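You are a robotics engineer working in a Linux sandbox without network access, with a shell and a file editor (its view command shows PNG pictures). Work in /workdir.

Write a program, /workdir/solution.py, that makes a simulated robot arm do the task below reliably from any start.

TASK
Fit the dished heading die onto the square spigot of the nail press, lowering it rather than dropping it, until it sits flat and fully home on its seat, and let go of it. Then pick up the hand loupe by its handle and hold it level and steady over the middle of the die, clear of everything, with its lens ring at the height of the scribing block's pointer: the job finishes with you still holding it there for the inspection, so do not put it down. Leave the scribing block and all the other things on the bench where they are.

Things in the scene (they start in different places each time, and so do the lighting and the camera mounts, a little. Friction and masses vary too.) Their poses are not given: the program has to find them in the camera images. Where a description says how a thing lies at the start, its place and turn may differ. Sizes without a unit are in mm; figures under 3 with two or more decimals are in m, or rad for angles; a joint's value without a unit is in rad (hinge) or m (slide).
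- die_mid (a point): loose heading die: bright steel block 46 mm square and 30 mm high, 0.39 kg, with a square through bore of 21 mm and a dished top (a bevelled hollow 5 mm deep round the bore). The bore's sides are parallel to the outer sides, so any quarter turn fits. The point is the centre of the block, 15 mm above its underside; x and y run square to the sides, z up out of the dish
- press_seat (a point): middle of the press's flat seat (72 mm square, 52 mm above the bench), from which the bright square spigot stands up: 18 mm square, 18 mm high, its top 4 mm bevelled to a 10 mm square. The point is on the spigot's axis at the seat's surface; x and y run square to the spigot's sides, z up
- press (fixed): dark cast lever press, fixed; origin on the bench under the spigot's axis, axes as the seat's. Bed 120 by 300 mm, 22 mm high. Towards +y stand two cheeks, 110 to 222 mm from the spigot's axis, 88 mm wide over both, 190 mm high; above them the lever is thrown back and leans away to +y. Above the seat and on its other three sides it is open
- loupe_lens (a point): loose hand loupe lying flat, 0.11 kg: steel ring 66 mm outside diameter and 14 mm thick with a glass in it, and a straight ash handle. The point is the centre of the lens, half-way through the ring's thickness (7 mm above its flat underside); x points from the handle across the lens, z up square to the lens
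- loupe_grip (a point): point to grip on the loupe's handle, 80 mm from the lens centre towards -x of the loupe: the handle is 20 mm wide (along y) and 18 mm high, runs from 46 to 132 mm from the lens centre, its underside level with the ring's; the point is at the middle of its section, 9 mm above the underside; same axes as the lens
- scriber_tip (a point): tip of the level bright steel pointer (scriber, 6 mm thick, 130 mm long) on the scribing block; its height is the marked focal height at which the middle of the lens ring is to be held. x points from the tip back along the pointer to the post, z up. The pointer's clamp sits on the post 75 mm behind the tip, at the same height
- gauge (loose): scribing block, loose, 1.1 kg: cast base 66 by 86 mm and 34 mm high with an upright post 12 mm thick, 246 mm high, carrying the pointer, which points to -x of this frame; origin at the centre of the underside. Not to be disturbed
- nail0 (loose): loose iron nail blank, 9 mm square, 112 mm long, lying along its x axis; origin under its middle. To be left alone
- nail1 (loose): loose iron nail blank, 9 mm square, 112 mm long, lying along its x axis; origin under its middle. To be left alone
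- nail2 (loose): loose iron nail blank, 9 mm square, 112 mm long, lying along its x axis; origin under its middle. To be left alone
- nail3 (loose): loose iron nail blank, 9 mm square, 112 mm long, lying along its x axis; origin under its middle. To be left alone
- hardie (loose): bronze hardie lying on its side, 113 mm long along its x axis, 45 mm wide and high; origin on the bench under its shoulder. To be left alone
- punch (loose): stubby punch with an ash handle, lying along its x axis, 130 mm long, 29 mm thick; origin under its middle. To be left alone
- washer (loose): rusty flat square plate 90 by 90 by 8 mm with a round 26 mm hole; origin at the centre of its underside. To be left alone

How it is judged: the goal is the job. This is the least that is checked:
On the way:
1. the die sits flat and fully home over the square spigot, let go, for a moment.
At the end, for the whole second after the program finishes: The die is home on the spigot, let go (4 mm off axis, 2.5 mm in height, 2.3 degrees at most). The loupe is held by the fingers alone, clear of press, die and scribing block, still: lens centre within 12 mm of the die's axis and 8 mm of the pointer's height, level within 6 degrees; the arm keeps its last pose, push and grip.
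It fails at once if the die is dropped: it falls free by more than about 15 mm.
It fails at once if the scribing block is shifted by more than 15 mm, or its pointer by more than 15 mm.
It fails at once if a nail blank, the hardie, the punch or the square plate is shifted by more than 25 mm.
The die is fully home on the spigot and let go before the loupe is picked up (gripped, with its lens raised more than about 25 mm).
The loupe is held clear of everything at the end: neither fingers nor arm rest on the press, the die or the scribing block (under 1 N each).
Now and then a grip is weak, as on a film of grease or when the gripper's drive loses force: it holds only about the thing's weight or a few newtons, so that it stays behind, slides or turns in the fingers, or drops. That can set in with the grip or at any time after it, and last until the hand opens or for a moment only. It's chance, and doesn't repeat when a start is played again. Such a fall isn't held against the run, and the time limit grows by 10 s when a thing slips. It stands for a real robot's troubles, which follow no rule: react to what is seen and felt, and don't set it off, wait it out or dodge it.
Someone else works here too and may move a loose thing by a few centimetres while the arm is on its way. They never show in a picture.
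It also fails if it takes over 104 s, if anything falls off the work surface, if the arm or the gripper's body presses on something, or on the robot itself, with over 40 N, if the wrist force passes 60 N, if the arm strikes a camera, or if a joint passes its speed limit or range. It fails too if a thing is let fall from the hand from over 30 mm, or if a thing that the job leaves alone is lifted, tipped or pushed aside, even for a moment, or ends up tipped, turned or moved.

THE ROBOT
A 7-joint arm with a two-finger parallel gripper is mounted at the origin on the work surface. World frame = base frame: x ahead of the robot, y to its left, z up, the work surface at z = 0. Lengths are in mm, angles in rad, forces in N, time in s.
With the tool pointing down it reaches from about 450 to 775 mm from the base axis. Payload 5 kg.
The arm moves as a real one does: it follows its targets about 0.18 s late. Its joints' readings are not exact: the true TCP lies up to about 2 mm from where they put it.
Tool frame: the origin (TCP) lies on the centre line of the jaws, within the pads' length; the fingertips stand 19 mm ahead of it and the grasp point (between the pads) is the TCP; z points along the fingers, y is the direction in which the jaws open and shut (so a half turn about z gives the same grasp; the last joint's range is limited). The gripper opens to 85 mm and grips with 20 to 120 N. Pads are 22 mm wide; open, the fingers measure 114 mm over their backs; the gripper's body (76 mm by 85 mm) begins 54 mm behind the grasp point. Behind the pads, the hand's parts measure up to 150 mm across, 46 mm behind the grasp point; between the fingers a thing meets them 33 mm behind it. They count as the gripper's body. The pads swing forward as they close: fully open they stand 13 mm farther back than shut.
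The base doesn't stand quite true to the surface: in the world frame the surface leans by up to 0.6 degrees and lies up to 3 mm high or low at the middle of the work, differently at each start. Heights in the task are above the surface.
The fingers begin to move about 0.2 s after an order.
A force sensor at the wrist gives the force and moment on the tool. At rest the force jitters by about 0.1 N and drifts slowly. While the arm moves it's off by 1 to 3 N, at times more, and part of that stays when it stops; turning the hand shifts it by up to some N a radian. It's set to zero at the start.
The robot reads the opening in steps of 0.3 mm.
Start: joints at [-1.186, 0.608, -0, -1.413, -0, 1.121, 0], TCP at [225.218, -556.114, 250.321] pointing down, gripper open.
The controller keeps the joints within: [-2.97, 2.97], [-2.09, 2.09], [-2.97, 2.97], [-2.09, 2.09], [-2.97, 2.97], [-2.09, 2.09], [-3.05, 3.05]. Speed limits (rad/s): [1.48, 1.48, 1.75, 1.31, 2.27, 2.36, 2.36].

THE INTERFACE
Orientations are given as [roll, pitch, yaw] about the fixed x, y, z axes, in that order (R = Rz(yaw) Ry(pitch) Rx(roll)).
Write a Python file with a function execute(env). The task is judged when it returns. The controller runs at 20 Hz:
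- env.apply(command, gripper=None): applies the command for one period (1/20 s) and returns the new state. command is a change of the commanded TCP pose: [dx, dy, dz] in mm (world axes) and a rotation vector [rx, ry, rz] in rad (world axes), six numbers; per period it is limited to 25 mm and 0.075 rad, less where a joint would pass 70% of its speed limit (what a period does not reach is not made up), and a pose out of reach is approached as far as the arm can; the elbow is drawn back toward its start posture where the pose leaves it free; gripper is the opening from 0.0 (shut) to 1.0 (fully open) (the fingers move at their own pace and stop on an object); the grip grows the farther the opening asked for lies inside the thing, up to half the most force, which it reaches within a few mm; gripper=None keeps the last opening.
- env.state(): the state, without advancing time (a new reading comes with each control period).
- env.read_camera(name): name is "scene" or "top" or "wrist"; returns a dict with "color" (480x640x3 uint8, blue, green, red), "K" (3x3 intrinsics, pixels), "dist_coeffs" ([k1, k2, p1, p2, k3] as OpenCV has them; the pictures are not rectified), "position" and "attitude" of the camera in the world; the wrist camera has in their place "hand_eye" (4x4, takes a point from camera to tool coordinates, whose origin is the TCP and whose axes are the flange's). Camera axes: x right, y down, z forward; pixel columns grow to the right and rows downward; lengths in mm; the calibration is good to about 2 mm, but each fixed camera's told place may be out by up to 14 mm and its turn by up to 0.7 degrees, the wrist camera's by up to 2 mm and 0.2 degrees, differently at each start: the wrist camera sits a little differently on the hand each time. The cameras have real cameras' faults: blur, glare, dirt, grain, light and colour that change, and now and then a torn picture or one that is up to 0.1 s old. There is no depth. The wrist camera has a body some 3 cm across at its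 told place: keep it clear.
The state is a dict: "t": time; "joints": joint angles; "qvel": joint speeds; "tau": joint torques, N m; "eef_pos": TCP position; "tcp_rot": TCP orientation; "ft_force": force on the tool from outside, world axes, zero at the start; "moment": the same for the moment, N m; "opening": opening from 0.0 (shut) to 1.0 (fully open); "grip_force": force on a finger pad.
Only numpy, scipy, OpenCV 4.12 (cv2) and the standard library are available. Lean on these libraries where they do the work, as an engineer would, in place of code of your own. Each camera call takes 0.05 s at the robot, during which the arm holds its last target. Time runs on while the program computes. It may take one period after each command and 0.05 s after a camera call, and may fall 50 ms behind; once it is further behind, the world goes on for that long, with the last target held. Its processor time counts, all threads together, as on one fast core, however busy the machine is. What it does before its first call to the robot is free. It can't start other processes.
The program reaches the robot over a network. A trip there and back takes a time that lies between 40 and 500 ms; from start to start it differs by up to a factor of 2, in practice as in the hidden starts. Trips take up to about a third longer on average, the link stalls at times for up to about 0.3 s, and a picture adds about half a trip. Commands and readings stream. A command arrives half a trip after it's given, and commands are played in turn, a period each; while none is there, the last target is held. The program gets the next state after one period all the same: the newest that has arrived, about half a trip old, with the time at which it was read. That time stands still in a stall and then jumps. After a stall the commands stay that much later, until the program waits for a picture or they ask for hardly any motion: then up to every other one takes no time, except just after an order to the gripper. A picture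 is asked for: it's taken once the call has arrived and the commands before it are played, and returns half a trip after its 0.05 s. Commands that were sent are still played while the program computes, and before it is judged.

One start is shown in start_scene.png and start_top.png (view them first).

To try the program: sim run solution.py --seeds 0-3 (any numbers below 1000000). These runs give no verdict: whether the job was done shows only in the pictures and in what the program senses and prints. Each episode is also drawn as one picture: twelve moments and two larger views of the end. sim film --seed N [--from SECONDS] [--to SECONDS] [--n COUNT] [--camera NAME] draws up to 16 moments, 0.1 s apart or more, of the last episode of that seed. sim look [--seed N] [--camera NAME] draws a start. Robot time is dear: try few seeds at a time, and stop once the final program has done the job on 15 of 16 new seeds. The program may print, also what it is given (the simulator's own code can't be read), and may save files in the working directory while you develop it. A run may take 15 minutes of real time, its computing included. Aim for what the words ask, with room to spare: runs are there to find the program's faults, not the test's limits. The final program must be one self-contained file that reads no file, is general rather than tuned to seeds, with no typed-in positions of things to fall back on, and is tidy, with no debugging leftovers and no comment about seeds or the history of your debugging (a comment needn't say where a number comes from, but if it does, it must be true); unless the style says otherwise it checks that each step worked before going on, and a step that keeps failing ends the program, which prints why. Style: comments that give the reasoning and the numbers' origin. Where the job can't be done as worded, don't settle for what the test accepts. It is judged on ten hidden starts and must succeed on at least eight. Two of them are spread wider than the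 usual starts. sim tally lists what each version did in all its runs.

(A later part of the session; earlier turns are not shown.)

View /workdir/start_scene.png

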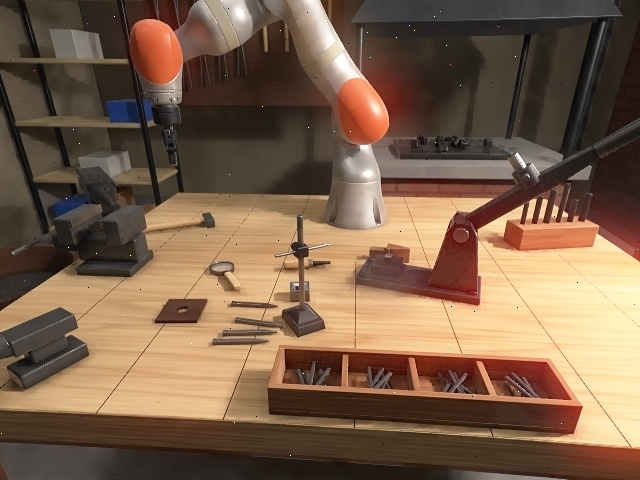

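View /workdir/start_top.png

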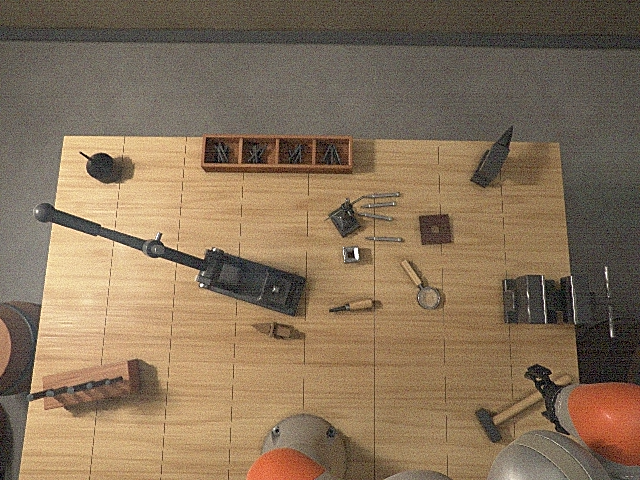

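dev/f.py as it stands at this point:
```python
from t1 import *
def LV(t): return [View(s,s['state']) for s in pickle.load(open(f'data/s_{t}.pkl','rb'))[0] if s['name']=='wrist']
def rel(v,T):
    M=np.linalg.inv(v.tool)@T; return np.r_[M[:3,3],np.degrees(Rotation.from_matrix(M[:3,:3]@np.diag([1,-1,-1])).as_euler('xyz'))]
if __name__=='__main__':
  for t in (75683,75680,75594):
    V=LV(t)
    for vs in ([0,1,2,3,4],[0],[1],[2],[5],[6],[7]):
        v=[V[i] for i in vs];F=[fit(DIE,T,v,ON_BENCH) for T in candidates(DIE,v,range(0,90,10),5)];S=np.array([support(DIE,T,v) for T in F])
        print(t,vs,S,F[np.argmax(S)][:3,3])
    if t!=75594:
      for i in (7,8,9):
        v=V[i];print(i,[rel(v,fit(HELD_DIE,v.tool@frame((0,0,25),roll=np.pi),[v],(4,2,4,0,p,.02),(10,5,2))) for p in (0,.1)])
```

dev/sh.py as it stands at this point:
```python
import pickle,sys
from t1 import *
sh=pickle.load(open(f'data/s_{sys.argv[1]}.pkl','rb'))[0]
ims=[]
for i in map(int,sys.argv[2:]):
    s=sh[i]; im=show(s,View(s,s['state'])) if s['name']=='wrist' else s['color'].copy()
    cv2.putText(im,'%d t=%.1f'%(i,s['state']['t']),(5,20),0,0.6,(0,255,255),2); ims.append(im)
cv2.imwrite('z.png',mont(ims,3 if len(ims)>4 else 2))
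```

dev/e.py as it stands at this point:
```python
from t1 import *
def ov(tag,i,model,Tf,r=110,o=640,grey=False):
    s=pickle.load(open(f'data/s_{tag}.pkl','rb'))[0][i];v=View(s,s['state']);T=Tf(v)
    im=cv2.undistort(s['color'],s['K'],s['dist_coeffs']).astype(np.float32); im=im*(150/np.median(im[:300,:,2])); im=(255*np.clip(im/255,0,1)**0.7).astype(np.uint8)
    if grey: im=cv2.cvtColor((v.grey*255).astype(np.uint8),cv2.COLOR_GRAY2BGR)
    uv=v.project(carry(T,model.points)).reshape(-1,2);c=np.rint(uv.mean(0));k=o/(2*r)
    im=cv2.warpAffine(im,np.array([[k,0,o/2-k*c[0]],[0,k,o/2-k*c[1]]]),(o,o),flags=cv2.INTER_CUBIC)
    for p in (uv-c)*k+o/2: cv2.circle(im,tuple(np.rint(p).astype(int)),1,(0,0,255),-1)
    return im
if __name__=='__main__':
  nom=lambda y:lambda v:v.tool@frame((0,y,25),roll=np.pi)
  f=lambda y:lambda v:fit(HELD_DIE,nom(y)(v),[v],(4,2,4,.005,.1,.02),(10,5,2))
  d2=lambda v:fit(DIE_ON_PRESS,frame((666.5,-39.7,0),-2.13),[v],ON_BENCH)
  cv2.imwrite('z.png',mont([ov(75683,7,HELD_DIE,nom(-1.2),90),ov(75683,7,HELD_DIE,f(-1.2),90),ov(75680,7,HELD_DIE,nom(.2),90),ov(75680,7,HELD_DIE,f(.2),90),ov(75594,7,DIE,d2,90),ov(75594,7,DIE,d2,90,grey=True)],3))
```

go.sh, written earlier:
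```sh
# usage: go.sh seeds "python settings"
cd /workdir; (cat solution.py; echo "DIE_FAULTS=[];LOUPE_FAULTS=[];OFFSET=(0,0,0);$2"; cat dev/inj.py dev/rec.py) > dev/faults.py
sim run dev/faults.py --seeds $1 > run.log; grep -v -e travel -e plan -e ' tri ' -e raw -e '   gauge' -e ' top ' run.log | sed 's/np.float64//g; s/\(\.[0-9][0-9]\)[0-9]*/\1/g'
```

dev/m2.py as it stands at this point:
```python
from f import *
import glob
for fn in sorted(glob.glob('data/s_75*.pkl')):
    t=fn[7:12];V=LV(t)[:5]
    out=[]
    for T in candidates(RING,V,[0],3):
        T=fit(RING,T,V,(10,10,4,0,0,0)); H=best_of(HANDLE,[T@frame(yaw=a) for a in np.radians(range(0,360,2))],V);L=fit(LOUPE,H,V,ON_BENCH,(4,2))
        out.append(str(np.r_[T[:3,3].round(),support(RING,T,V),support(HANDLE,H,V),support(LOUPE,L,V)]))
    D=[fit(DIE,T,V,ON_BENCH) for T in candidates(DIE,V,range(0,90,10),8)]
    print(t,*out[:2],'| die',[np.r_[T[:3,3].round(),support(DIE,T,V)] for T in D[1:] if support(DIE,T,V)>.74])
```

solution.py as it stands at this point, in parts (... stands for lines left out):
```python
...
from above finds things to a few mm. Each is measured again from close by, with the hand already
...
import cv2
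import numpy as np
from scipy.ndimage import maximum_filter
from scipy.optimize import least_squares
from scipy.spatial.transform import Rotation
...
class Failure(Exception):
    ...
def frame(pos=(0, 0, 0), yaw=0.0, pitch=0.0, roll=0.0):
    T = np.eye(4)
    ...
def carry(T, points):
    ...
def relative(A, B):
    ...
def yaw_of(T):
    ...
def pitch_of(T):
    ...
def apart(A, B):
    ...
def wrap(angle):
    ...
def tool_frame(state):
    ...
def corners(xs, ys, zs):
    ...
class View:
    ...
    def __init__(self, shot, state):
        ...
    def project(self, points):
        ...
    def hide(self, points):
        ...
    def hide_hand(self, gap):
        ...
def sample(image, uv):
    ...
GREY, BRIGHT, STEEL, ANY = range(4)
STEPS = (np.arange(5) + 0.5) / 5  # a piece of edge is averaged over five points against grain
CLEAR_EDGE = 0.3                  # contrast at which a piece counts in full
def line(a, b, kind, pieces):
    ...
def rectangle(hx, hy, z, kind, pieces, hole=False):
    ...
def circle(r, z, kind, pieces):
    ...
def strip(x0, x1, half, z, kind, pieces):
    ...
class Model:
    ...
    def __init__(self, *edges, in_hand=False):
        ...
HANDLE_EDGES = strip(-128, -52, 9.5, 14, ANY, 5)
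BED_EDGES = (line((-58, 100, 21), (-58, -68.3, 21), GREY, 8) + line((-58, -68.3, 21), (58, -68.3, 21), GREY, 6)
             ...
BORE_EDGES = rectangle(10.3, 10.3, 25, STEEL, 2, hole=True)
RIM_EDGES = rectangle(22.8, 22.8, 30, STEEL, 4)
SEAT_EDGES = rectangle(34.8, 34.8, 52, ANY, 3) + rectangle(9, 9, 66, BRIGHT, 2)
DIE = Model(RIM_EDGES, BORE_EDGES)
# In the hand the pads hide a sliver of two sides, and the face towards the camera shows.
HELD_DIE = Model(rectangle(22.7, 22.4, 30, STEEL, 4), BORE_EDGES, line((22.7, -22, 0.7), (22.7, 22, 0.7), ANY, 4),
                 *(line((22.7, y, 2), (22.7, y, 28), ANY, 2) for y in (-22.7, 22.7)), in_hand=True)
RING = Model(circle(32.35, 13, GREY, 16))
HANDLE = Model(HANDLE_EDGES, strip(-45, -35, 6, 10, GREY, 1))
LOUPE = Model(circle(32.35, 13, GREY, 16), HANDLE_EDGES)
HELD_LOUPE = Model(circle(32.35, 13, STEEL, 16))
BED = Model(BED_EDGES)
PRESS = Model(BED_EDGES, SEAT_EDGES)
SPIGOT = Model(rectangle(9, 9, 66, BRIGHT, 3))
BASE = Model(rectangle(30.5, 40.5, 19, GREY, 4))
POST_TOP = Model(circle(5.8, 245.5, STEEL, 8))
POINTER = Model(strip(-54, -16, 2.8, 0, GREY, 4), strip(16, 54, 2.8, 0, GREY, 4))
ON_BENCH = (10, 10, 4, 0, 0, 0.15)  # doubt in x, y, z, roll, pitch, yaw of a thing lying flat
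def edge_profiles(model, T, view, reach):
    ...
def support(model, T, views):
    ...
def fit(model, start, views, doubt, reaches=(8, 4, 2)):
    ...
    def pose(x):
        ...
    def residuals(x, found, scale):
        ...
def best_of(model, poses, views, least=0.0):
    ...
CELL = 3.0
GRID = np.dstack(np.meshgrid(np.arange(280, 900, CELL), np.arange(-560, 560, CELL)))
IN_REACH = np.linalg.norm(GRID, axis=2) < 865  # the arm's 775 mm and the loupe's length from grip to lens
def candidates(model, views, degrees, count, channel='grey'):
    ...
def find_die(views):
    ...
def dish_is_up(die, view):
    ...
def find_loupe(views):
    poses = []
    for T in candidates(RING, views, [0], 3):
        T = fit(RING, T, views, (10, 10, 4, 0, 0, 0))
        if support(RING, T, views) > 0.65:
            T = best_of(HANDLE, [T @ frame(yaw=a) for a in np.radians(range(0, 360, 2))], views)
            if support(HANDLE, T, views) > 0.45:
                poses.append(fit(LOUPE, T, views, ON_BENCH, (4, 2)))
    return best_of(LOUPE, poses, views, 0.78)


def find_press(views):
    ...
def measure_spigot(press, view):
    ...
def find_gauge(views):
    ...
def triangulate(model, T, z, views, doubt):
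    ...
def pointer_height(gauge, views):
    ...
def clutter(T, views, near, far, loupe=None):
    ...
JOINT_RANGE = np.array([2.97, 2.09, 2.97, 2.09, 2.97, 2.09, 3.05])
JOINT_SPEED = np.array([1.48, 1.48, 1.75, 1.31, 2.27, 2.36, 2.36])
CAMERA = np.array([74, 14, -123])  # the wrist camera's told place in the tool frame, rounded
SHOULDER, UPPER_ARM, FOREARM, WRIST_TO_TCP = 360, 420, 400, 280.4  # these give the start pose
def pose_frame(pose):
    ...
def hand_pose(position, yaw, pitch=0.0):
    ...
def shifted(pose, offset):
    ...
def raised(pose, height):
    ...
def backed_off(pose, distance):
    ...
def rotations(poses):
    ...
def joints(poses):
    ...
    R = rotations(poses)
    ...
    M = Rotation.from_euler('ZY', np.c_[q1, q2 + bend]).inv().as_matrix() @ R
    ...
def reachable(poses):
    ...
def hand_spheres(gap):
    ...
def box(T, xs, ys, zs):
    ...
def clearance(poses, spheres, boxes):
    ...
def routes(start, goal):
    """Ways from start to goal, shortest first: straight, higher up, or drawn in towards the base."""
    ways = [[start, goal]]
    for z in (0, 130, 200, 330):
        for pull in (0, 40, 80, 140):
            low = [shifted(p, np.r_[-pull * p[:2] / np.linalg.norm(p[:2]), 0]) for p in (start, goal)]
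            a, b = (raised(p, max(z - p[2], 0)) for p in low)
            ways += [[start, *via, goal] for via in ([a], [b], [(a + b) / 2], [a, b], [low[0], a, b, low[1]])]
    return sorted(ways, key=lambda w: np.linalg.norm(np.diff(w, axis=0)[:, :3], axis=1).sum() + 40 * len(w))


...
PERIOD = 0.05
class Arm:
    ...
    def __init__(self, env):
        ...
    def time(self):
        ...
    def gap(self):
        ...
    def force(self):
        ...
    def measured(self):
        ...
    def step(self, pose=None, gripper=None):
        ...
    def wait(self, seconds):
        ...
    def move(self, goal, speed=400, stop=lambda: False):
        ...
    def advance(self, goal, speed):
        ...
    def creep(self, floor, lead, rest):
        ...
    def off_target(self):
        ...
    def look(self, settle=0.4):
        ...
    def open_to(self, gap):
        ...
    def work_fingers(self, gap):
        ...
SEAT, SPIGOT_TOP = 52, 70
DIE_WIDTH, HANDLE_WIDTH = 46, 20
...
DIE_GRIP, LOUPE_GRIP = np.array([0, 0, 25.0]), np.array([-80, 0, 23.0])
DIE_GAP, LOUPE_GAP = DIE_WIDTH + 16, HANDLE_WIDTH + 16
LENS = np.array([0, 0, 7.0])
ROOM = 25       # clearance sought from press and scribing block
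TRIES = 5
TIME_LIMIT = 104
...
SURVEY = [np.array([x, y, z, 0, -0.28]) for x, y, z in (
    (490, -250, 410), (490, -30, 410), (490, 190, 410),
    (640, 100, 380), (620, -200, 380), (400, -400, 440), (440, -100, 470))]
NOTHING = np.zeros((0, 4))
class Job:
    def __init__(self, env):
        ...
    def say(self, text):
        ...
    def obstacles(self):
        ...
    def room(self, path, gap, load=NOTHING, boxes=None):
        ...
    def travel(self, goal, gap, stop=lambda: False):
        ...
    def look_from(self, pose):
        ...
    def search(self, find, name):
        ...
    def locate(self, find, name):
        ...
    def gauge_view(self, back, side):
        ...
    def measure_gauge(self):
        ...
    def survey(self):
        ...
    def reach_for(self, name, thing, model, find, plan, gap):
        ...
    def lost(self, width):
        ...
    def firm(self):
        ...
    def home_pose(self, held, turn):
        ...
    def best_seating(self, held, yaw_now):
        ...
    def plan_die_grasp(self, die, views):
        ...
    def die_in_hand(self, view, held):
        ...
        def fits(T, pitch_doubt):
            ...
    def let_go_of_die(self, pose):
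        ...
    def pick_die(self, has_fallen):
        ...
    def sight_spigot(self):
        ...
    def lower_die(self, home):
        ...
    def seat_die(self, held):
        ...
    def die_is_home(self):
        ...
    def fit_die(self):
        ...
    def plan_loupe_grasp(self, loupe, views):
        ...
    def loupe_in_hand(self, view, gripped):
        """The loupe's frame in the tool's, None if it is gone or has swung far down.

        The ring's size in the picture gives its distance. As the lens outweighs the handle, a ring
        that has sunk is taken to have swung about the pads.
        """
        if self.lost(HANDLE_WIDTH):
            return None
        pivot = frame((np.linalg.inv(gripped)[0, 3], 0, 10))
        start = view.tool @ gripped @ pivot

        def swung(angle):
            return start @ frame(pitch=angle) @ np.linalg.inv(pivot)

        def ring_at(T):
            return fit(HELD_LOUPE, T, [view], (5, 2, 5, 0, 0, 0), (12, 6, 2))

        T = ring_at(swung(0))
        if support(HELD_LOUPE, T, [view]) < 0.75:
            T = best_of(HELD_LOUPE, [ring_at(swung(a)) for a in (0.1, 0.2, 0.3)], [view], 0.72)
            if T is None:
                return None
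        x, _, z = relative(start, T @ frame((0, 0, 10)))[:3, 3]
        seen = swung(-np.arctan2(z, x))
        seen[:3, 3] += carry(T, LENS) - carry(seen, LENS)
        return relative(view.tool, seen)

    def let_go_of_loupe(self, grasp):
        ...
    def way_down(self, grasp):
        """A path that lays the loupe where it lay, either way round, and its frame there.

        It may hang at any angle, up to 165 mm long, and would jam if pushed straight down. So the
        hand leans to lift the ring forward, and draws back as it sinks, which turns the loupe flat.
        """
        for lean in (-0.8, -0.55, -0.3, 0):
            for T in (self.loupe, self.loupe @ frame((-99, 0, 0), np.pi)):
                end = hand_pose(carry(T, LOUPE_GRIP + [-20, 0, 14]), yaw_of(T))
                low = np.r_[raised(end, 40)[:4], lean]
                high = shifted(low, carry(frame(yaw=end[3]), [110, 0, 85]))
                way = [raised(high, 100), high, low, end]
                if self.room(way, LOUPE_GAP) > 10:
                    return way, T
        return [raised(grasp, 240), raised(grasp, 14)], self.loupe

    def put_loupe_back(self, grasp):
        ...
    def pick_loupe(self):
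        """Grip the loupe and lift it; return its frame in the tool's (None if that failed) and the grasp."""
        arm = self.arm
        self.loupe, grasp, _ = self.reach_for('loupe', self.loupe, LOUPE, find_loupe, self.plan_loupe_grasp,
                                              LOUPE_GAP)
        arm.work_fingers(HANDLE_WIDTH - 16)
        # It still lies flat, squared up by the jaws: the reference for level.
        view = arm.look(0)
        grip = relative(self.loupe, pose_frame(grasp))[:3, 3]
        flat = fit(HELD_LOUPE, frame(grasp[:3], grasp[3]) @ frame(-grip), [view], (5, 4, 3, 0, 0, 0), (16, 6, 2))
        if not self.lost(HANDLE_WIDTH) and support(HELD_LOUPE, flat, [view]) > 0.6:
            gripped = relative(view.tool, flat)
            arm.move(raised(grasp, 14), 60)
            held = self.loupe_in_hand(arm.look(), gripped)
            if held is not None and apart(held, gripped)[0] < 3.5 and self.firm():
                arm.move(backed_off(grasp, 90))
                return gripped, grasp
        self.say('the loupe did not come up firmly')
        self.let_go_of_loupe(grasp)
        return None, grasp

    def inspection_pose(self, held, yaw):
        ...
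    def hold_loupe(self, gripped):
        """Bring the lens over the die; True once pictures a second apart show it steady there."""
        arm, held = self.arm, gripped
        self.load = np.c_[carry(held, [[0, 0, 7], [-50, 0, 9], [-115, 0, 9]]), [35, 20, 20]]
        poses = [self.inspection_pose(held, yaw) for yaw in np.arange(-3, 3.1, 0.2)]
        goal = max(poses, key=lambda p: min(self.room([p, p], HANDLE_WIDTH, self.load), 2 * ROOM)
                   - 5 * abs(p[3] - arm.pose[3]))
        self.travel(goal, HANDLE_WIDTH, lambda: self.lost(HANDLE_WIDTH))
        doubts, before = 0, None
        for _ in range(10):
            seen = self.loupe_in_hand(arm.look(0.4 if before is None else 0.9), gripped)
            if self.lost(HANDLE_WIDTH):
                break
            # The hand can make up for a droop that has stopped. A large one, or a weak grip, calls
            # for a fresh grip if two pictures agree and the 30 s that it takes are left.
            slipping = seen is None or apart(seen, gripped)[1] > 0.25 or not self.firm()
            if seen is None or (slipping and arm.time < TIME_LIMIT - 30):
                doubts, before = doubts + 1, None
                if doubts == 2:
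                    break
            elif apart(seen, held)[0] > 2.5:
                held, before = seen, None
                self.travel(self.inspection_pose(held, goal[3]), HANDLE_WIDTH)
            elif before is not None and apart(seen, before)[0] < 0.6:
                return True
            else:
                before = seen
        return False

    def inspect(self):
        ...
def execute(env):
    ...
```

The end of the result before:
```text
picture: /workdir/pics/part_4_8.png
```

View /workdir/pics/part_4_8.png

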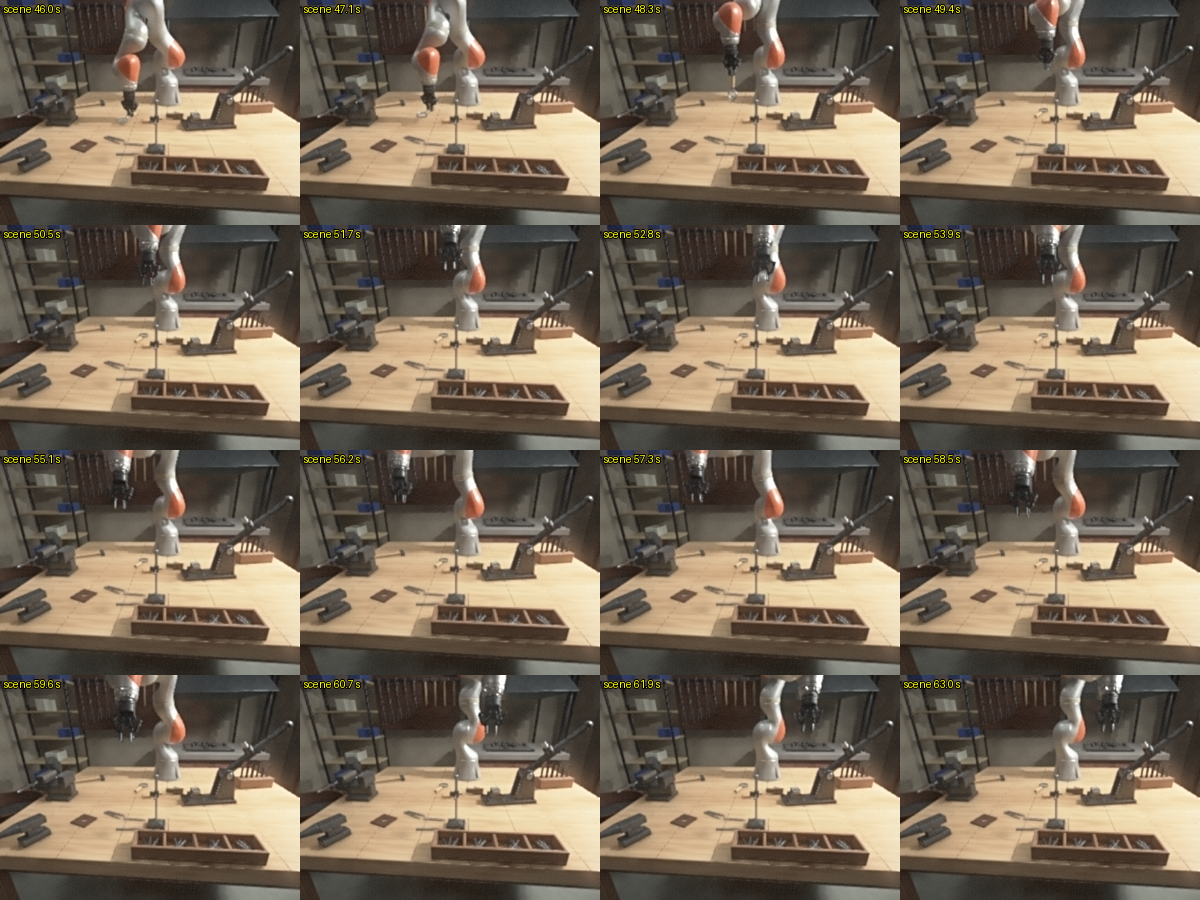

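```bash
cd /workdir; cat > dev/q.py <<'E'
from f import *
V=LV(75638)
for i in range(len(V)-6,len(V)):
    v=[V[i]];o=[]
    for T in candidates(RING,v,[0],3):
        T=fit(RING,T,v,(10,10,4,0,0,0)); H=best_of(HANDLE,[T@frame(yaw=a) for a in np.radians(range(0,360,2))],v);L=fit(LOUPE,H,v,ON_BENCH,(4,2))
        o.append(str(np.r_[T[:3,3].round(),support(RING,T,v),support(HANDLE,H,v),support(LOUPE,L,v)]))
    print(i,*o)
E
python3 dev/q.py; python3 dev/sh.py 75638 18 19 20 21
```

View /workdir/z.png

```text
17 [733.   -62.    -1.     0.62   0.8    0.69] [732.   -45.     1.     0.57   0.76   0.59] [445.   122.     1.     0.46   0.8    0.68]
18 [735.   -44.     0.     0.62   0.95   0.7 ] [733.   -62.     1.     0.57   0.85   0.65] [477.   129.     0.     0.34   0.74   0.5 ]
19 [736.   -61.    -0.     0.63   0.77   0.73] [737.   -42.    -1.     0.61   0.84   0.71] [503.   134.     0.     0.43   0.51   0.46]
20 [735.   -38.     0.     0.54   0.56   0.58] [735.   -72.     1.     0.6    0.65   0.64] [ 652.   -310.     -0.      0.39    0.8     0.54]
21 [735.   -59.     0.     0.66   0.77   0.76] [735.   -41.     0.     0.58   0.77   0.71] [537.   166.     1.     0.06   0.42   0.27]
22 [496.   129.     0.     0.46   0.74   0.61] [442.   406.    -0.     0.71   0.83   0.79] [732.   -38.    -0.     0.69   0.86   0.75]
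```

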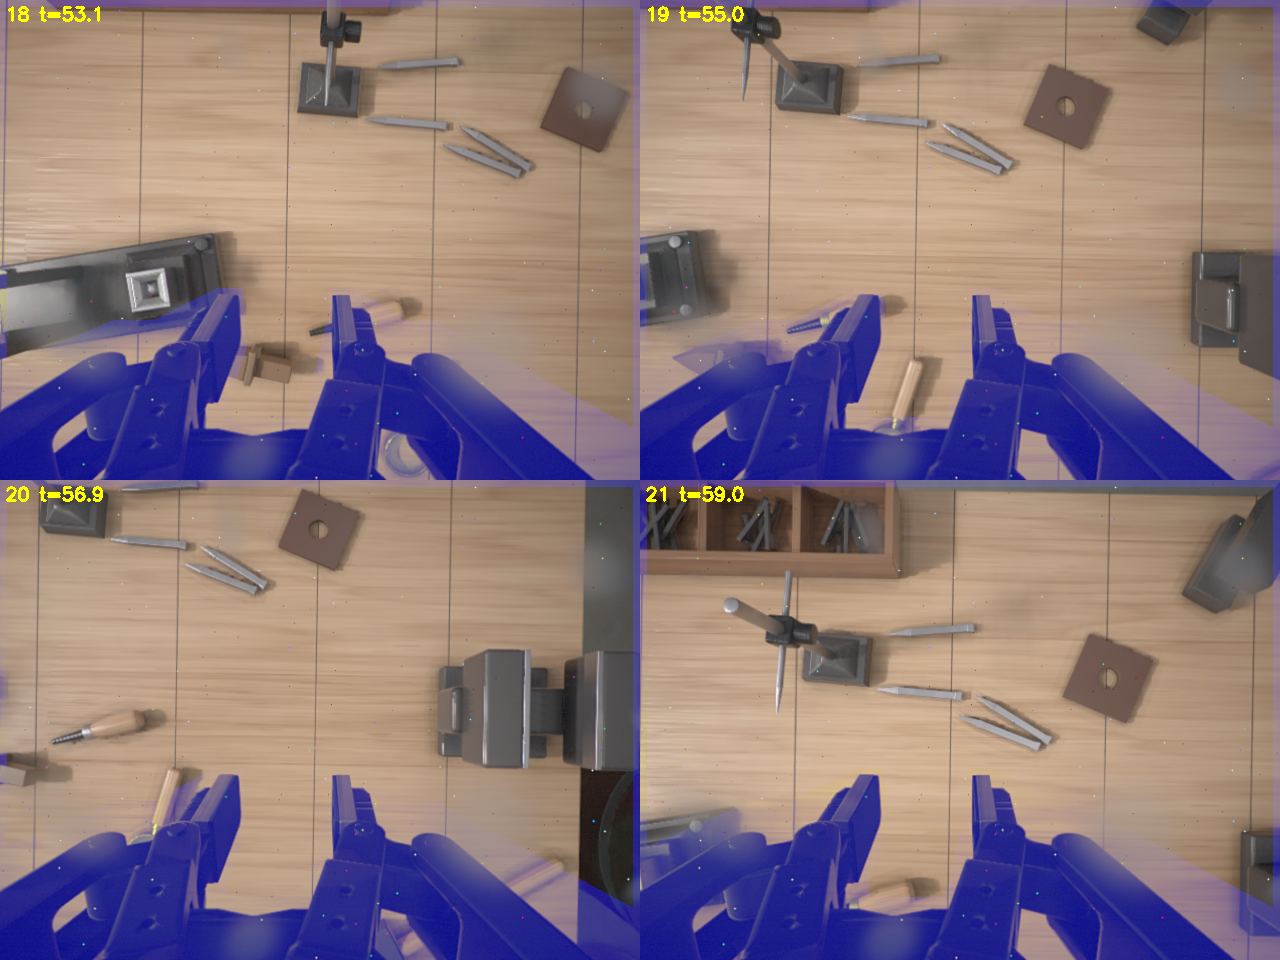

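```bash
cd /workdir; python3 - <<'E'
exec(open('dev/ed.py').read())
R("for pull in (0, 40, 80, 140):","for pull in (0, 40, 80, 140, -40, -90):")
R("straight, higher up, or drawn in towards the base.","straight, higher up, nearer the base or wider round it.")
R("if support(RING, T, views) > 0.65:","if support(RING, T, views) > 0.72:")
R("best_of(LOUPE, poses, views, 0.78)","best_of(LOUPE, poses, views, 0.8)")
R("if two pictures agree and the 30 s that it takes are left.","if two pictures agree and there is time (up to 37 s; a slip adds 10).")
W()
E
python3 -m pyflakes solution.py; awk 'length>120{print FNR}' solution.py; grep -n -i -e seed -e DBG -e 'print' solution.py; sim run solution.py --seeds 100-107 | tee final.log
```

```text
621:        print(f'{self.arm.time:5.1f} s  {text}')
seed 100: ran (108.05 s, 1.1 s of it while the program computed)
  peaks (forces smoothed over 0.04 s; joint_speed as a share of its limit): {'wrist_N': 12.79, 'joint_speed': 0.48}
  printed:
      9.9 s  all found; the pointer is 194.2 mm above the bench
     39.5 s  the die is home and let go
     62.7 s  the loupe slipped in the fingers
     88.0 s  the loupe did not come up firmly
    106.6 s  the loupe is held level and steady over the die
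seed 101: ran (54.07 s, 0.96 s of it while the program computed)
  peaks (forces smoothed over 0.04 s; joint_speed as a share of its limit): {'wrist_N': 16.5, 'joint_speed': 0.46}
  printed:
     10.8 s  all found; the pointer is 169.5 mm above the bench
     37.8 s  the die is home and let go
     52.6 s  the loupe is held level and steady over the die
seed 102: ran (49.33 s, 1.14 s of it while the program computed)
  peaks (forces smoothed over 0.04 s; joint_speed as a share of its limit): {'wrist_N': 16.52, 'joint_speed': 0.48}; upsets: ['die was moved 26 mm at 11.3 s']
  printed:
      9.8 s  all found; the pointer is 191.4 mm above the bench
     33.5 s  the die is home and let go
     48.0 s  the loupe is held level and steady over the die
seed 103: ran (61.48 s, 1.05 s of it while the program computed)
  peaks (forces smoothed over 0.04 s; joint_speed as a share of its limit): {'wrist_N': 13.17, 'joint_speed': 0.54}; upsets: ['die was moved 18 mm at 13.4 s']
  printed:
     10.3 s  all found; the pointer is 163.9 mm above the bench
     23.0 s  the die did not come up firmly
     46.5 s  the die is home and let go
     60.1 s  the loupe is held level and steady over the die
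seed 104: ran (65.97 s, 1.11 s of it while the program computed)
  peaks (forces smoothed over 0.04 s; joint_speed as a share of its limit): {'wrist_N': 18.35, 'joint_speed': 0.53}
  printed:
     11.2 s  all found; the pointer is 168.0 mm above the bench
     39.4 s  the die is home and let go
     48.4 s  the loupe did not come up firmly
     64.6 s  the loupe is held level and steady over the die
seed 105: ran (50.45 s, 0.95 s of it while the program computed)
  peaks (forces smoothed over 0.04 s; joint_speed as a share of its limit): {'wrist_N': 17.08, 'joint_speed': 0.45}; upsets: ['die was moved 29 mm at 14.2 s']
  printed:
     10.9 s  all found; the pointer is 171.5 mm above the bench
     35.2 s  the die is home and let go
     49.1 s  the loupe is held level and steady over the die
seed 106: ran (50.4 s, 0.99 s of it while the program computed)
  peaks (forces smoothed over 0.04 s; joint_speed as a share of its limit): {'wrist_N': 12.02, 'joint_speed': 0.5}
  printed:
     11.0 s  all found; the pointer is 181.4 mm above the bench
     35.6 s  the die is home and let go
     49.0 s  the loupe is held level and steady over the die
seed 107: ran (56.51 s, 0.97 s of it while the program computed)
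  peaks (forces smoothed over 0.04 s; joint_speed as a share of its limit): {'wrist_N': 14.94, 'joint_speed': 0.46}
  printed:
     10.8 s  all found; the pointer is 164.0 mm above the bench
     40.3 s  the die is home and let go
     55.1 s  the loupe is held level and steady over the die
seed 100 drawn, picture: /workdir/pics/film_55_100.png
seed 101 drawn, picture: /workdir/pics/film_55_101.png
seed 102 drawn, picture: /workdir/pics/film_55_102.png
seed 103 drawn, picture: /workdir/pics/film_55_103.png
seed 104 drawn, picture: /workdir/pics/film_55_104.png
seed 105 drawn, picture: /workdir/pics/film_55_105.png
seed 106 drawn, picture: /workdir/pics/film_55_106.png
seed 107 drawn, picture: /workdir/pics/film_55_107.png
8 run
```

```bash
cd /workdir; sim film --seed 100 --from 39 --to 66 --n 16 --camera wrist; sim film --seed 100 --from 62 --to 92 --n 16; ls -t pics | head -2
```

```text
picture: /workdir/pics/part_5_100.png
picture: /workdir/pics/part_6_100.png
part_6_100.png
part_5_100.png
```

View /workdir/pics/part_5_100.png

View /workdir/pics/part_6_100.png

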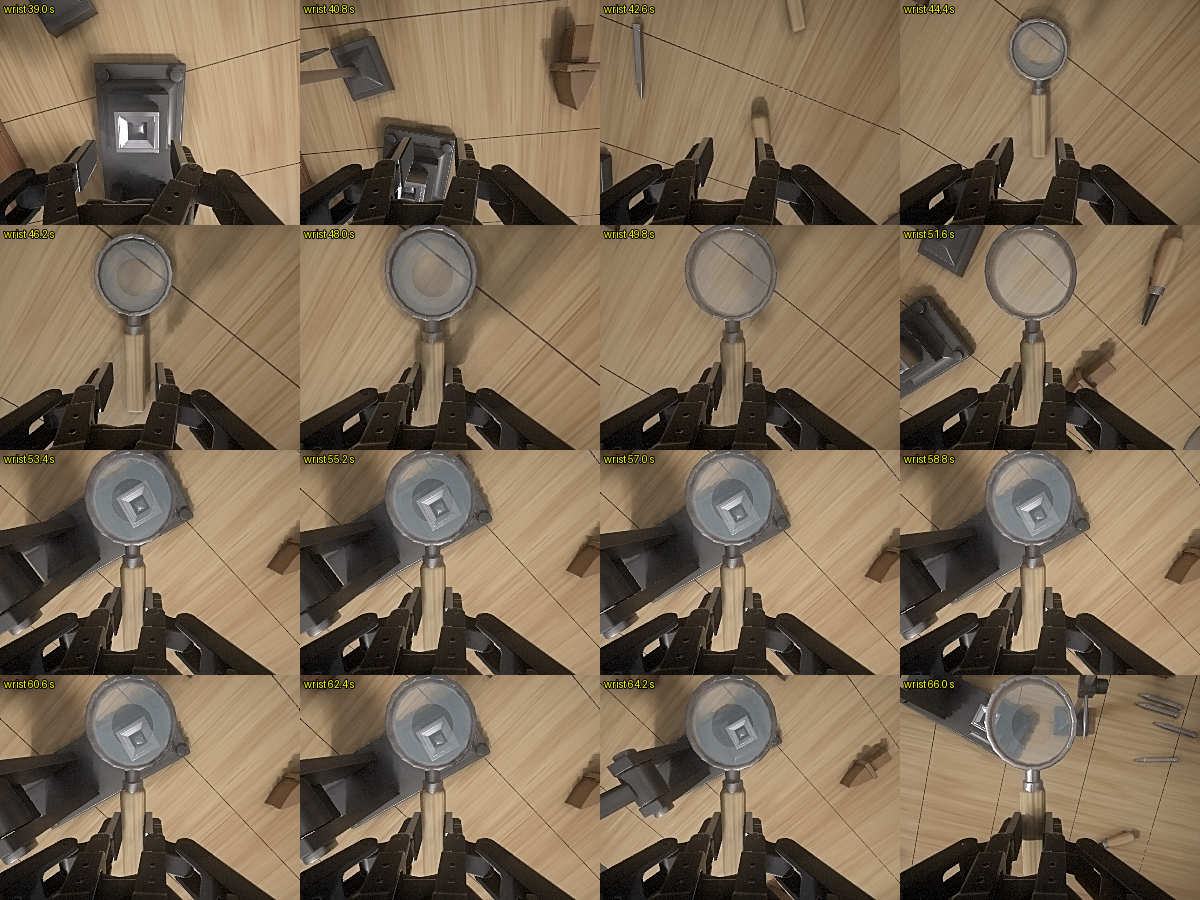

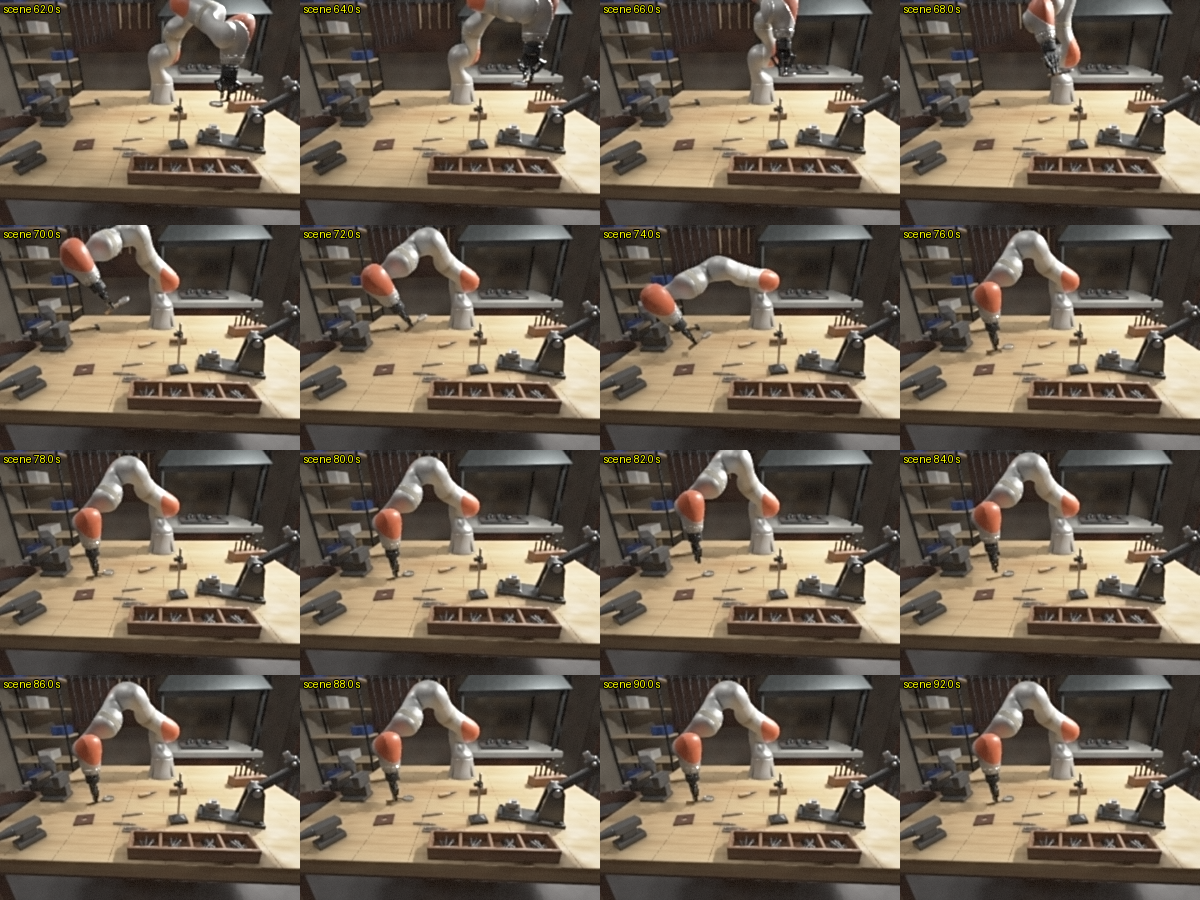

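```bash
cd /workdir; cp solution.py dev/v_prev.py; sh dev/go.sh 100 "" 
```

```text
seed 100: ran (96.52 s, 1.17 s of it while the program computed)
  peaks (forces smoothed over 0.04 s; joint_speed as a share of its limit): {'wrist_N': 12.44, 'joint_speed': 0.48}
  printed:
      9.9 s  all found; the pointer is 194.7 mm above the bench
     39.4 s  the die is home and let go
       droop ((0.05), 0.00) hand pitch 0.0
       droop ((8.64), 0.10) hand pitch -0.00
       droop ((0.23), 0.00) hand pitch -0.10
       droop ((8.74), 0.10) hand pitch -0.00
       droop ((0.24), 0.00) hand pitch -0.10
       droop ((9.11), 0.10) hand pitch -0.00
       droop ((0.25), 0.00) hand pitch -0.10
       droop ((8.75), 0.10) hand pitch -0.00
       droop ((0.24), 0.00) hand pitch -0.10
       droop ((8.76), 0.10) hand pitch -0.00
       droop ((0.24), 0.00) hand pitch -0.10
     62.7 s  the loupe slipped in the fingers
       droop ((0.40), 0.00) hand pitch 0.0
       droop ((0.48), 0.00) hand pitch 0.00
       droop ((0.47), 0.00) hand pitch 0.00
     94.7 s  the loupe is held level and steady over the die
    tag 75576 pictures 33
1 run
```

```bash
cd /workdir; cat > dev/r.py <<'E'
from f import *
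from e import ov
import glob
V=LV(75576)
nom=lambda v:v.tool@frame((80,0,24),roll=np.pi)
f=lambda v:fit(HELD_LOUPE,nom(v),[v],(5,2,5,0,0,0),(12,6,2))
for i in range(12,20): print(i,rel(V[i],f(V[i]))[:3],support(HELD_LOUPE,f(V[i]),[V[i]]))
cv2.imwrite('z.png',mont([ov(75576,i,HELD_LOUPE,f,120,grey=g) for g in (0,1) for i in (14,16,17)],3))
E
python3 dev/r.py
```

View /workdir/z.png

```text
12 [83.64 -0.67 29.37] 0.08780902624130249
13 [82.62 -3.63 27.43] 0.4726227819919586
14 [79.93  0.08 23.78] 1.0
15 [79.96  0.11 23.8 ] 1.0
16 [80.03 -3.02 31.94] 0.7451080083847046
17 [80.12  0.1  23.92] 0.9046527743339539
18 [79.94 -2.98 31.92] 0.7664942145347595
19 [80.12  0.09 23.92] 0.9125495553016663
```

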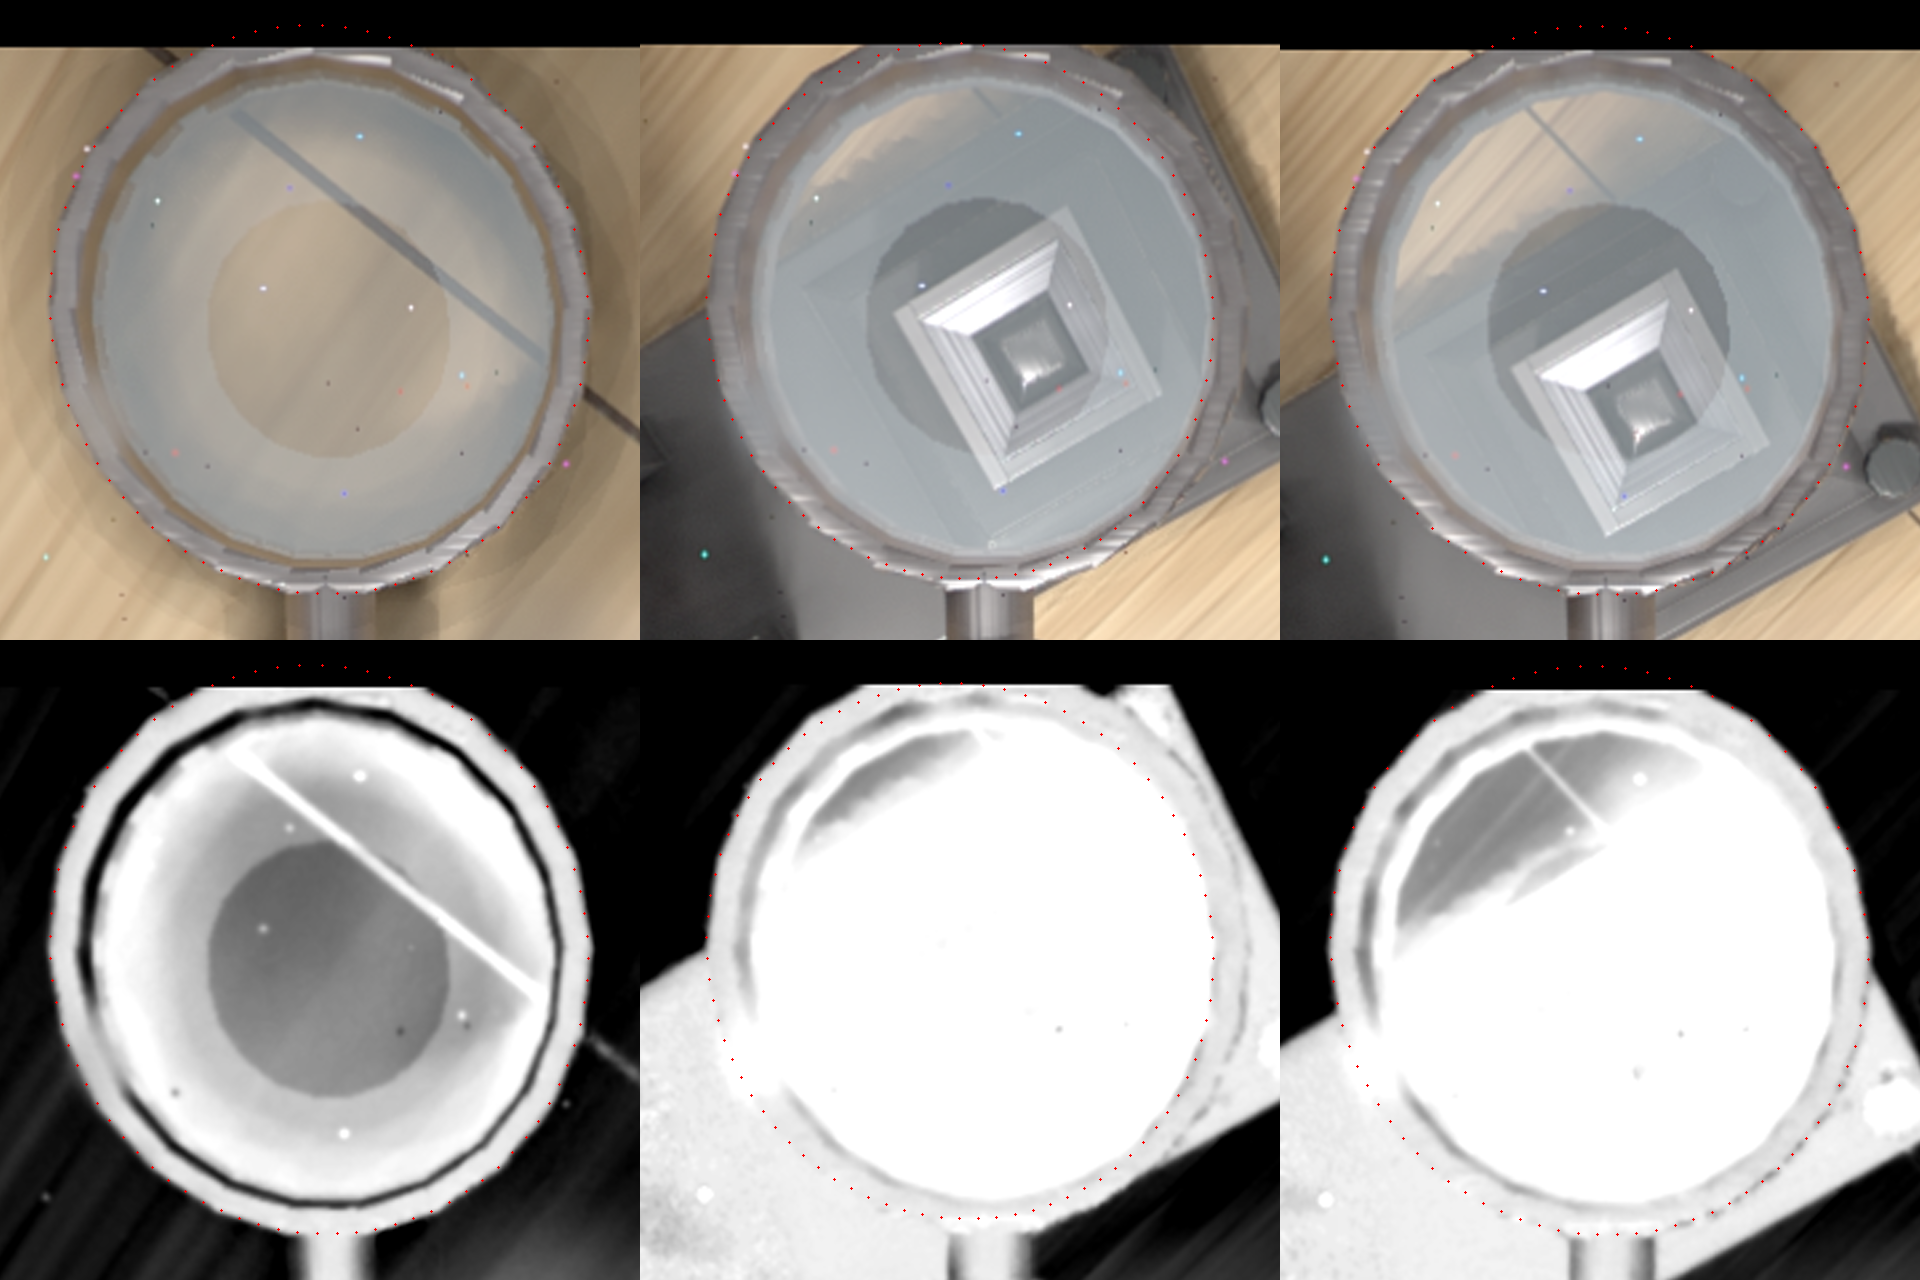

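```bash
cd /workdir; cat > dev/r2.py <<'E'
from f import *
import glob
for fn in sorted(glob.glob('data/s_75*.pkl')):
    t=fn[7:12];sh=[s for s in pickle.load(open(fn,'rb'))[0] if s['name']=='wrist']
    idx=[i for i,s in enumerate(sh) if 17.5<s['state']['opening']*85<20.5]
    if not idx: continue
    s=sh[idx[0]];v=View(s,s['state'])
    if v.tool[2,3]>40: continue
    F=fit(RING,v.tool@frame((80,0,24),roll=np.pi),[v],(5,4,3,0,0,0),(16,6,2))
    o=[]
    for i in (idx[0],idx[-1]):
        w=View(sh[i],sh[i]['state']);T=w.tool@relative(v.tool,F)
        rs=np.arange(26,31,.1);c=[]
        for r in rs:
            _,_,seen,off,con=edge_profiles(Model(circle(r,10,STEEL,16)),T,w,1);c.append(np.clip(con[seen,2],0,.6).mean())
        o+=[rs[np.argmax(c)],max(c)]
    print(t,np.array(o))
E
python3 dev/r2.py
```

```text
75433 [28.3   0.48 28.3   0.31]
75466 [28.2   0.37 28.2   0.36]
75476 [28.2   0.45 30.9   0.24]
75526 [28.2   0.52 28.4   0.36]
75563 [28.1   0.44 28.1   0.36]
75576 [28.2   0.54 30.9   0.24]
75588 [28.3   0.58 28.3   0.41]
75589 [28.    0.6  28.3   0.53]
75590 [28.2   0.58 28.3   0.47]
75594 [28.2   0.36 28.4   0.31]
75597 [28.1   0.4  28.2   0.33]
75622 [28.1   0.42 28.3   0.33]
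75635 [28.1   0.51 28.1   0.27]
75638 [28.1   0.34 28.1   0.31]
75653 [28.1   0.36 28.1   0.27]
75674 [28.2   0.48 28.2   0.28]
75680 [28.3   0.45 28.3   0.38]
75683 [28.1   0.55 28.2   0.47]
75696 [28.2   0.4  29.6   0.17]
75701 [28.3   0.41 30.9   0.22]
75761 [28.1   0.54 28.3   0.34]
75776 [28.3   0.56 28.1   0.37]
75824 [28.    0.48 28.    0.25]
```

```bash
cd /workdir; python3 - <<'E'
exec(open('dev/ed.py').read())
R("HELD_LOUPE = Model(circle(32.35, 13, STEEL, 16))","# Over the press the ring's outline can be fainter than the glass's edge, so both are modelled.\nHELD_LOUPE = Model(circle(32.35, 13, STEEL, 16), circle(28.2, 10, STEEL, 16))")
B("        def ring_at(T):","        x, _, z = relative",'''        # The two edges are 12 px apart: scan the angle and search narrowly, lest they be mixed up.
        T = best_of(HELD_LOUPE, [swung(a) for a in np.arange(0, 0.35, 0.01)], [view])
        T = fit(HELD_LOUPE, T, [view], (2, 0.3, 2, 0, 0, 0), (4, 2))
        if support(HELD_LOUPE, T, [view]) < 0.55:
            return None
''')
R('''        flat = fit(HELD_LOUPE, frame(grasp[:3], grasp[3]) @ frame(-grip), [view], (5, 4, 3, 0, 0, 0), (16, 6, 2))
''','''        flat = fit(RING, frame(grasp[:3], grasp[3]) @ frame(-grip), [view], (5, 4, 3, 0, 0, 0), (12, 5))
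        flat = fit(HELD_LOUPE, flat, [view], (2, 2, 2, 0, 0, 0), (3, 2))
''')
R('''                if self.room(way, LOUPE_GAP) > 10:
''','''                # The wrist stays over the surveyed strip: tall things may stand beyond it.
                if self.room(way, LOUPE_GAP) > 10 and abs(backed_off(low, WRIST_TO_TCP)[1]) < 450:
''')
W()
E
cat > dev/r3.py <<'E'
from f import *
import glob,solution,time
class A: gap=18.5
J=Job.__new__(Job);J.arm=A()
last=[0]
_s=solution.support
def sup(*a):
    last[0]=_s(*a);return last[0]
solution.support=sup
for fn in sorted(glob.glob('data/s_75*.pkl')):
    t=fn[7:12];sh=[s for s in pickle.load(open(fn,'rb'))[0] if s['name']=='wrist']
    out=[];g=None;prev=-5
    for i,s in enumerate(sh):
        if not 16<s['state']['opening']*85<20.5: continue
        v=View(s,s['state'])
        if i!=prev+1:
            F=fit(RING,v.tool@frame((80,0,24),roll=np.pi),[v],(5,4,3,0,0,0),(12,5));F=fit(HELD_LOUPE,F,[v],(2,2,2,0,0,0),(3,2));g=relative(v.tool,F);out.append('| flat %.1f %.2f:'%(g[2,3],_s(HELD_LOUPE,F,[v])))
        else:
            t0=time.process_time();r=J.loupe_in_hand(v,g);dt=time.process_time()-t0
            out.append(('None' if r is None else '%.1f'%apart(r,g)[0])+'(%.2f)'%last[0])
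            # control: the same picture with the reference turned 25 mm aside must be rejected
        prev=i
    print(t,*out)
print(dt)
E
python3 dev/r3.py
```

```text
75433 | flat 21.7 1.00: 0.2(1.00) 0.4(0.97) 0.4(0.96)
75466 | flat 24.3 0.99: 0.3(1.00) 0.4(1.00) 0.4(1.00)
75476 | flat 22.1 1.00: 0.3(1.00) 9.2(0.87) 9.3(0.88) | flat 22.1 1.00: 10.8(0.99) | flat 22.1 1.00: 0.3(1.00) 0.3(0.92) 0.3(0.92)
75526 | flat 22.5 1.00: 0.1(1.00) 0.3(1.00) 0.4(1.00)
75563 | flat 22.3 1.00: 0.3(1.00) 0.4(1.00) 0.4(1.00)
75576 | flat 23.4 1.00: 0.2(0.99) 0.3(0.94) 0.4(0.95) 0.2(0.94) 0.4(0.96) 0.3(0.94) 0.4(0.95) 0.1(0.93) 0.4(0.95) 0.3(0.94) 0.4(0.95) | flat 23.6 0.99: 0.4(0.98) 0.2(0.95) 0.2(0.95)
75588 | flat 21.7 1.00: 0.2(1.00) 0.4(0.97) 0.4(0.97)
75589 | flat 21.9 1.00: 0.4(1.00) 0.3(1.00) 0.3(1.00)
75590 | flat 21.5 1.00: 0.4(1.00) 0.2(1.00) 0.3(1.00)
75594 | flat 21.5 0.99: 13.4(1.00) | flat 21.2 0.98: 6.9(0.88) | flat 21.4 0.99: 0.4(0.99) 0.4(0.97) 0.4(0.97)
75597 | flat 22.3 0.98: 0.1(0.98) 0.3(0.92) 0.2(0.92)
75622 | flat 22.4 1.00: 0.1(1.00) 0.5(0.97) 0.4(0.97)
75635 | flat 22.7 1.00: 0.6(1.00) 0.3(0.98) 0.3(0.98)
75638 | flat 24.4 0.99: 0.3(0.98)
75653 | flat 22.3 0.99: 0.3(0.94) 0.1(0.86) 0.1(0.86)
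75674 | flat 21.9 1.00: 0.3(1.00) 0.5(0.91) 0.5(0.92)
75680 | flat 22.1 1.00: 0.3(1.00) 0.2(0.96) 0.2(0.96)
75683 | flat 22.2 1.00: 0.2(1.00) 0.5(1.00) 0.5(1.00)
75696 | flat 22.2 0.96: 0.4(0.94) None(0.36) | flat 22.1 0.90: 0.2(0.92) 0.5(0.88)
75701 | flat 23.9 1.00: 0.5(1.00) None(0.34) None(0.31) | flat 24.2 1.00: 0.1(1.00) 0.1(0.92) 0.1(0.92)
75761 | flat 22.1 1.00: 0.6(1.00) 0.4(1.00) 0.4(1.00)
75776 | flat 21.7 1.00: 6.1(1.00) | flat 21.6 1.00: 12.6(1.00) | flat 21.9 1.00: 0.3(1.00) 0.6(0.98) 0.6(0.98)
75824 | flat 23.1 1.00: 0.2(0.99) 0.4(0.85) 0.4(0.85)
0.011930075000000429
```

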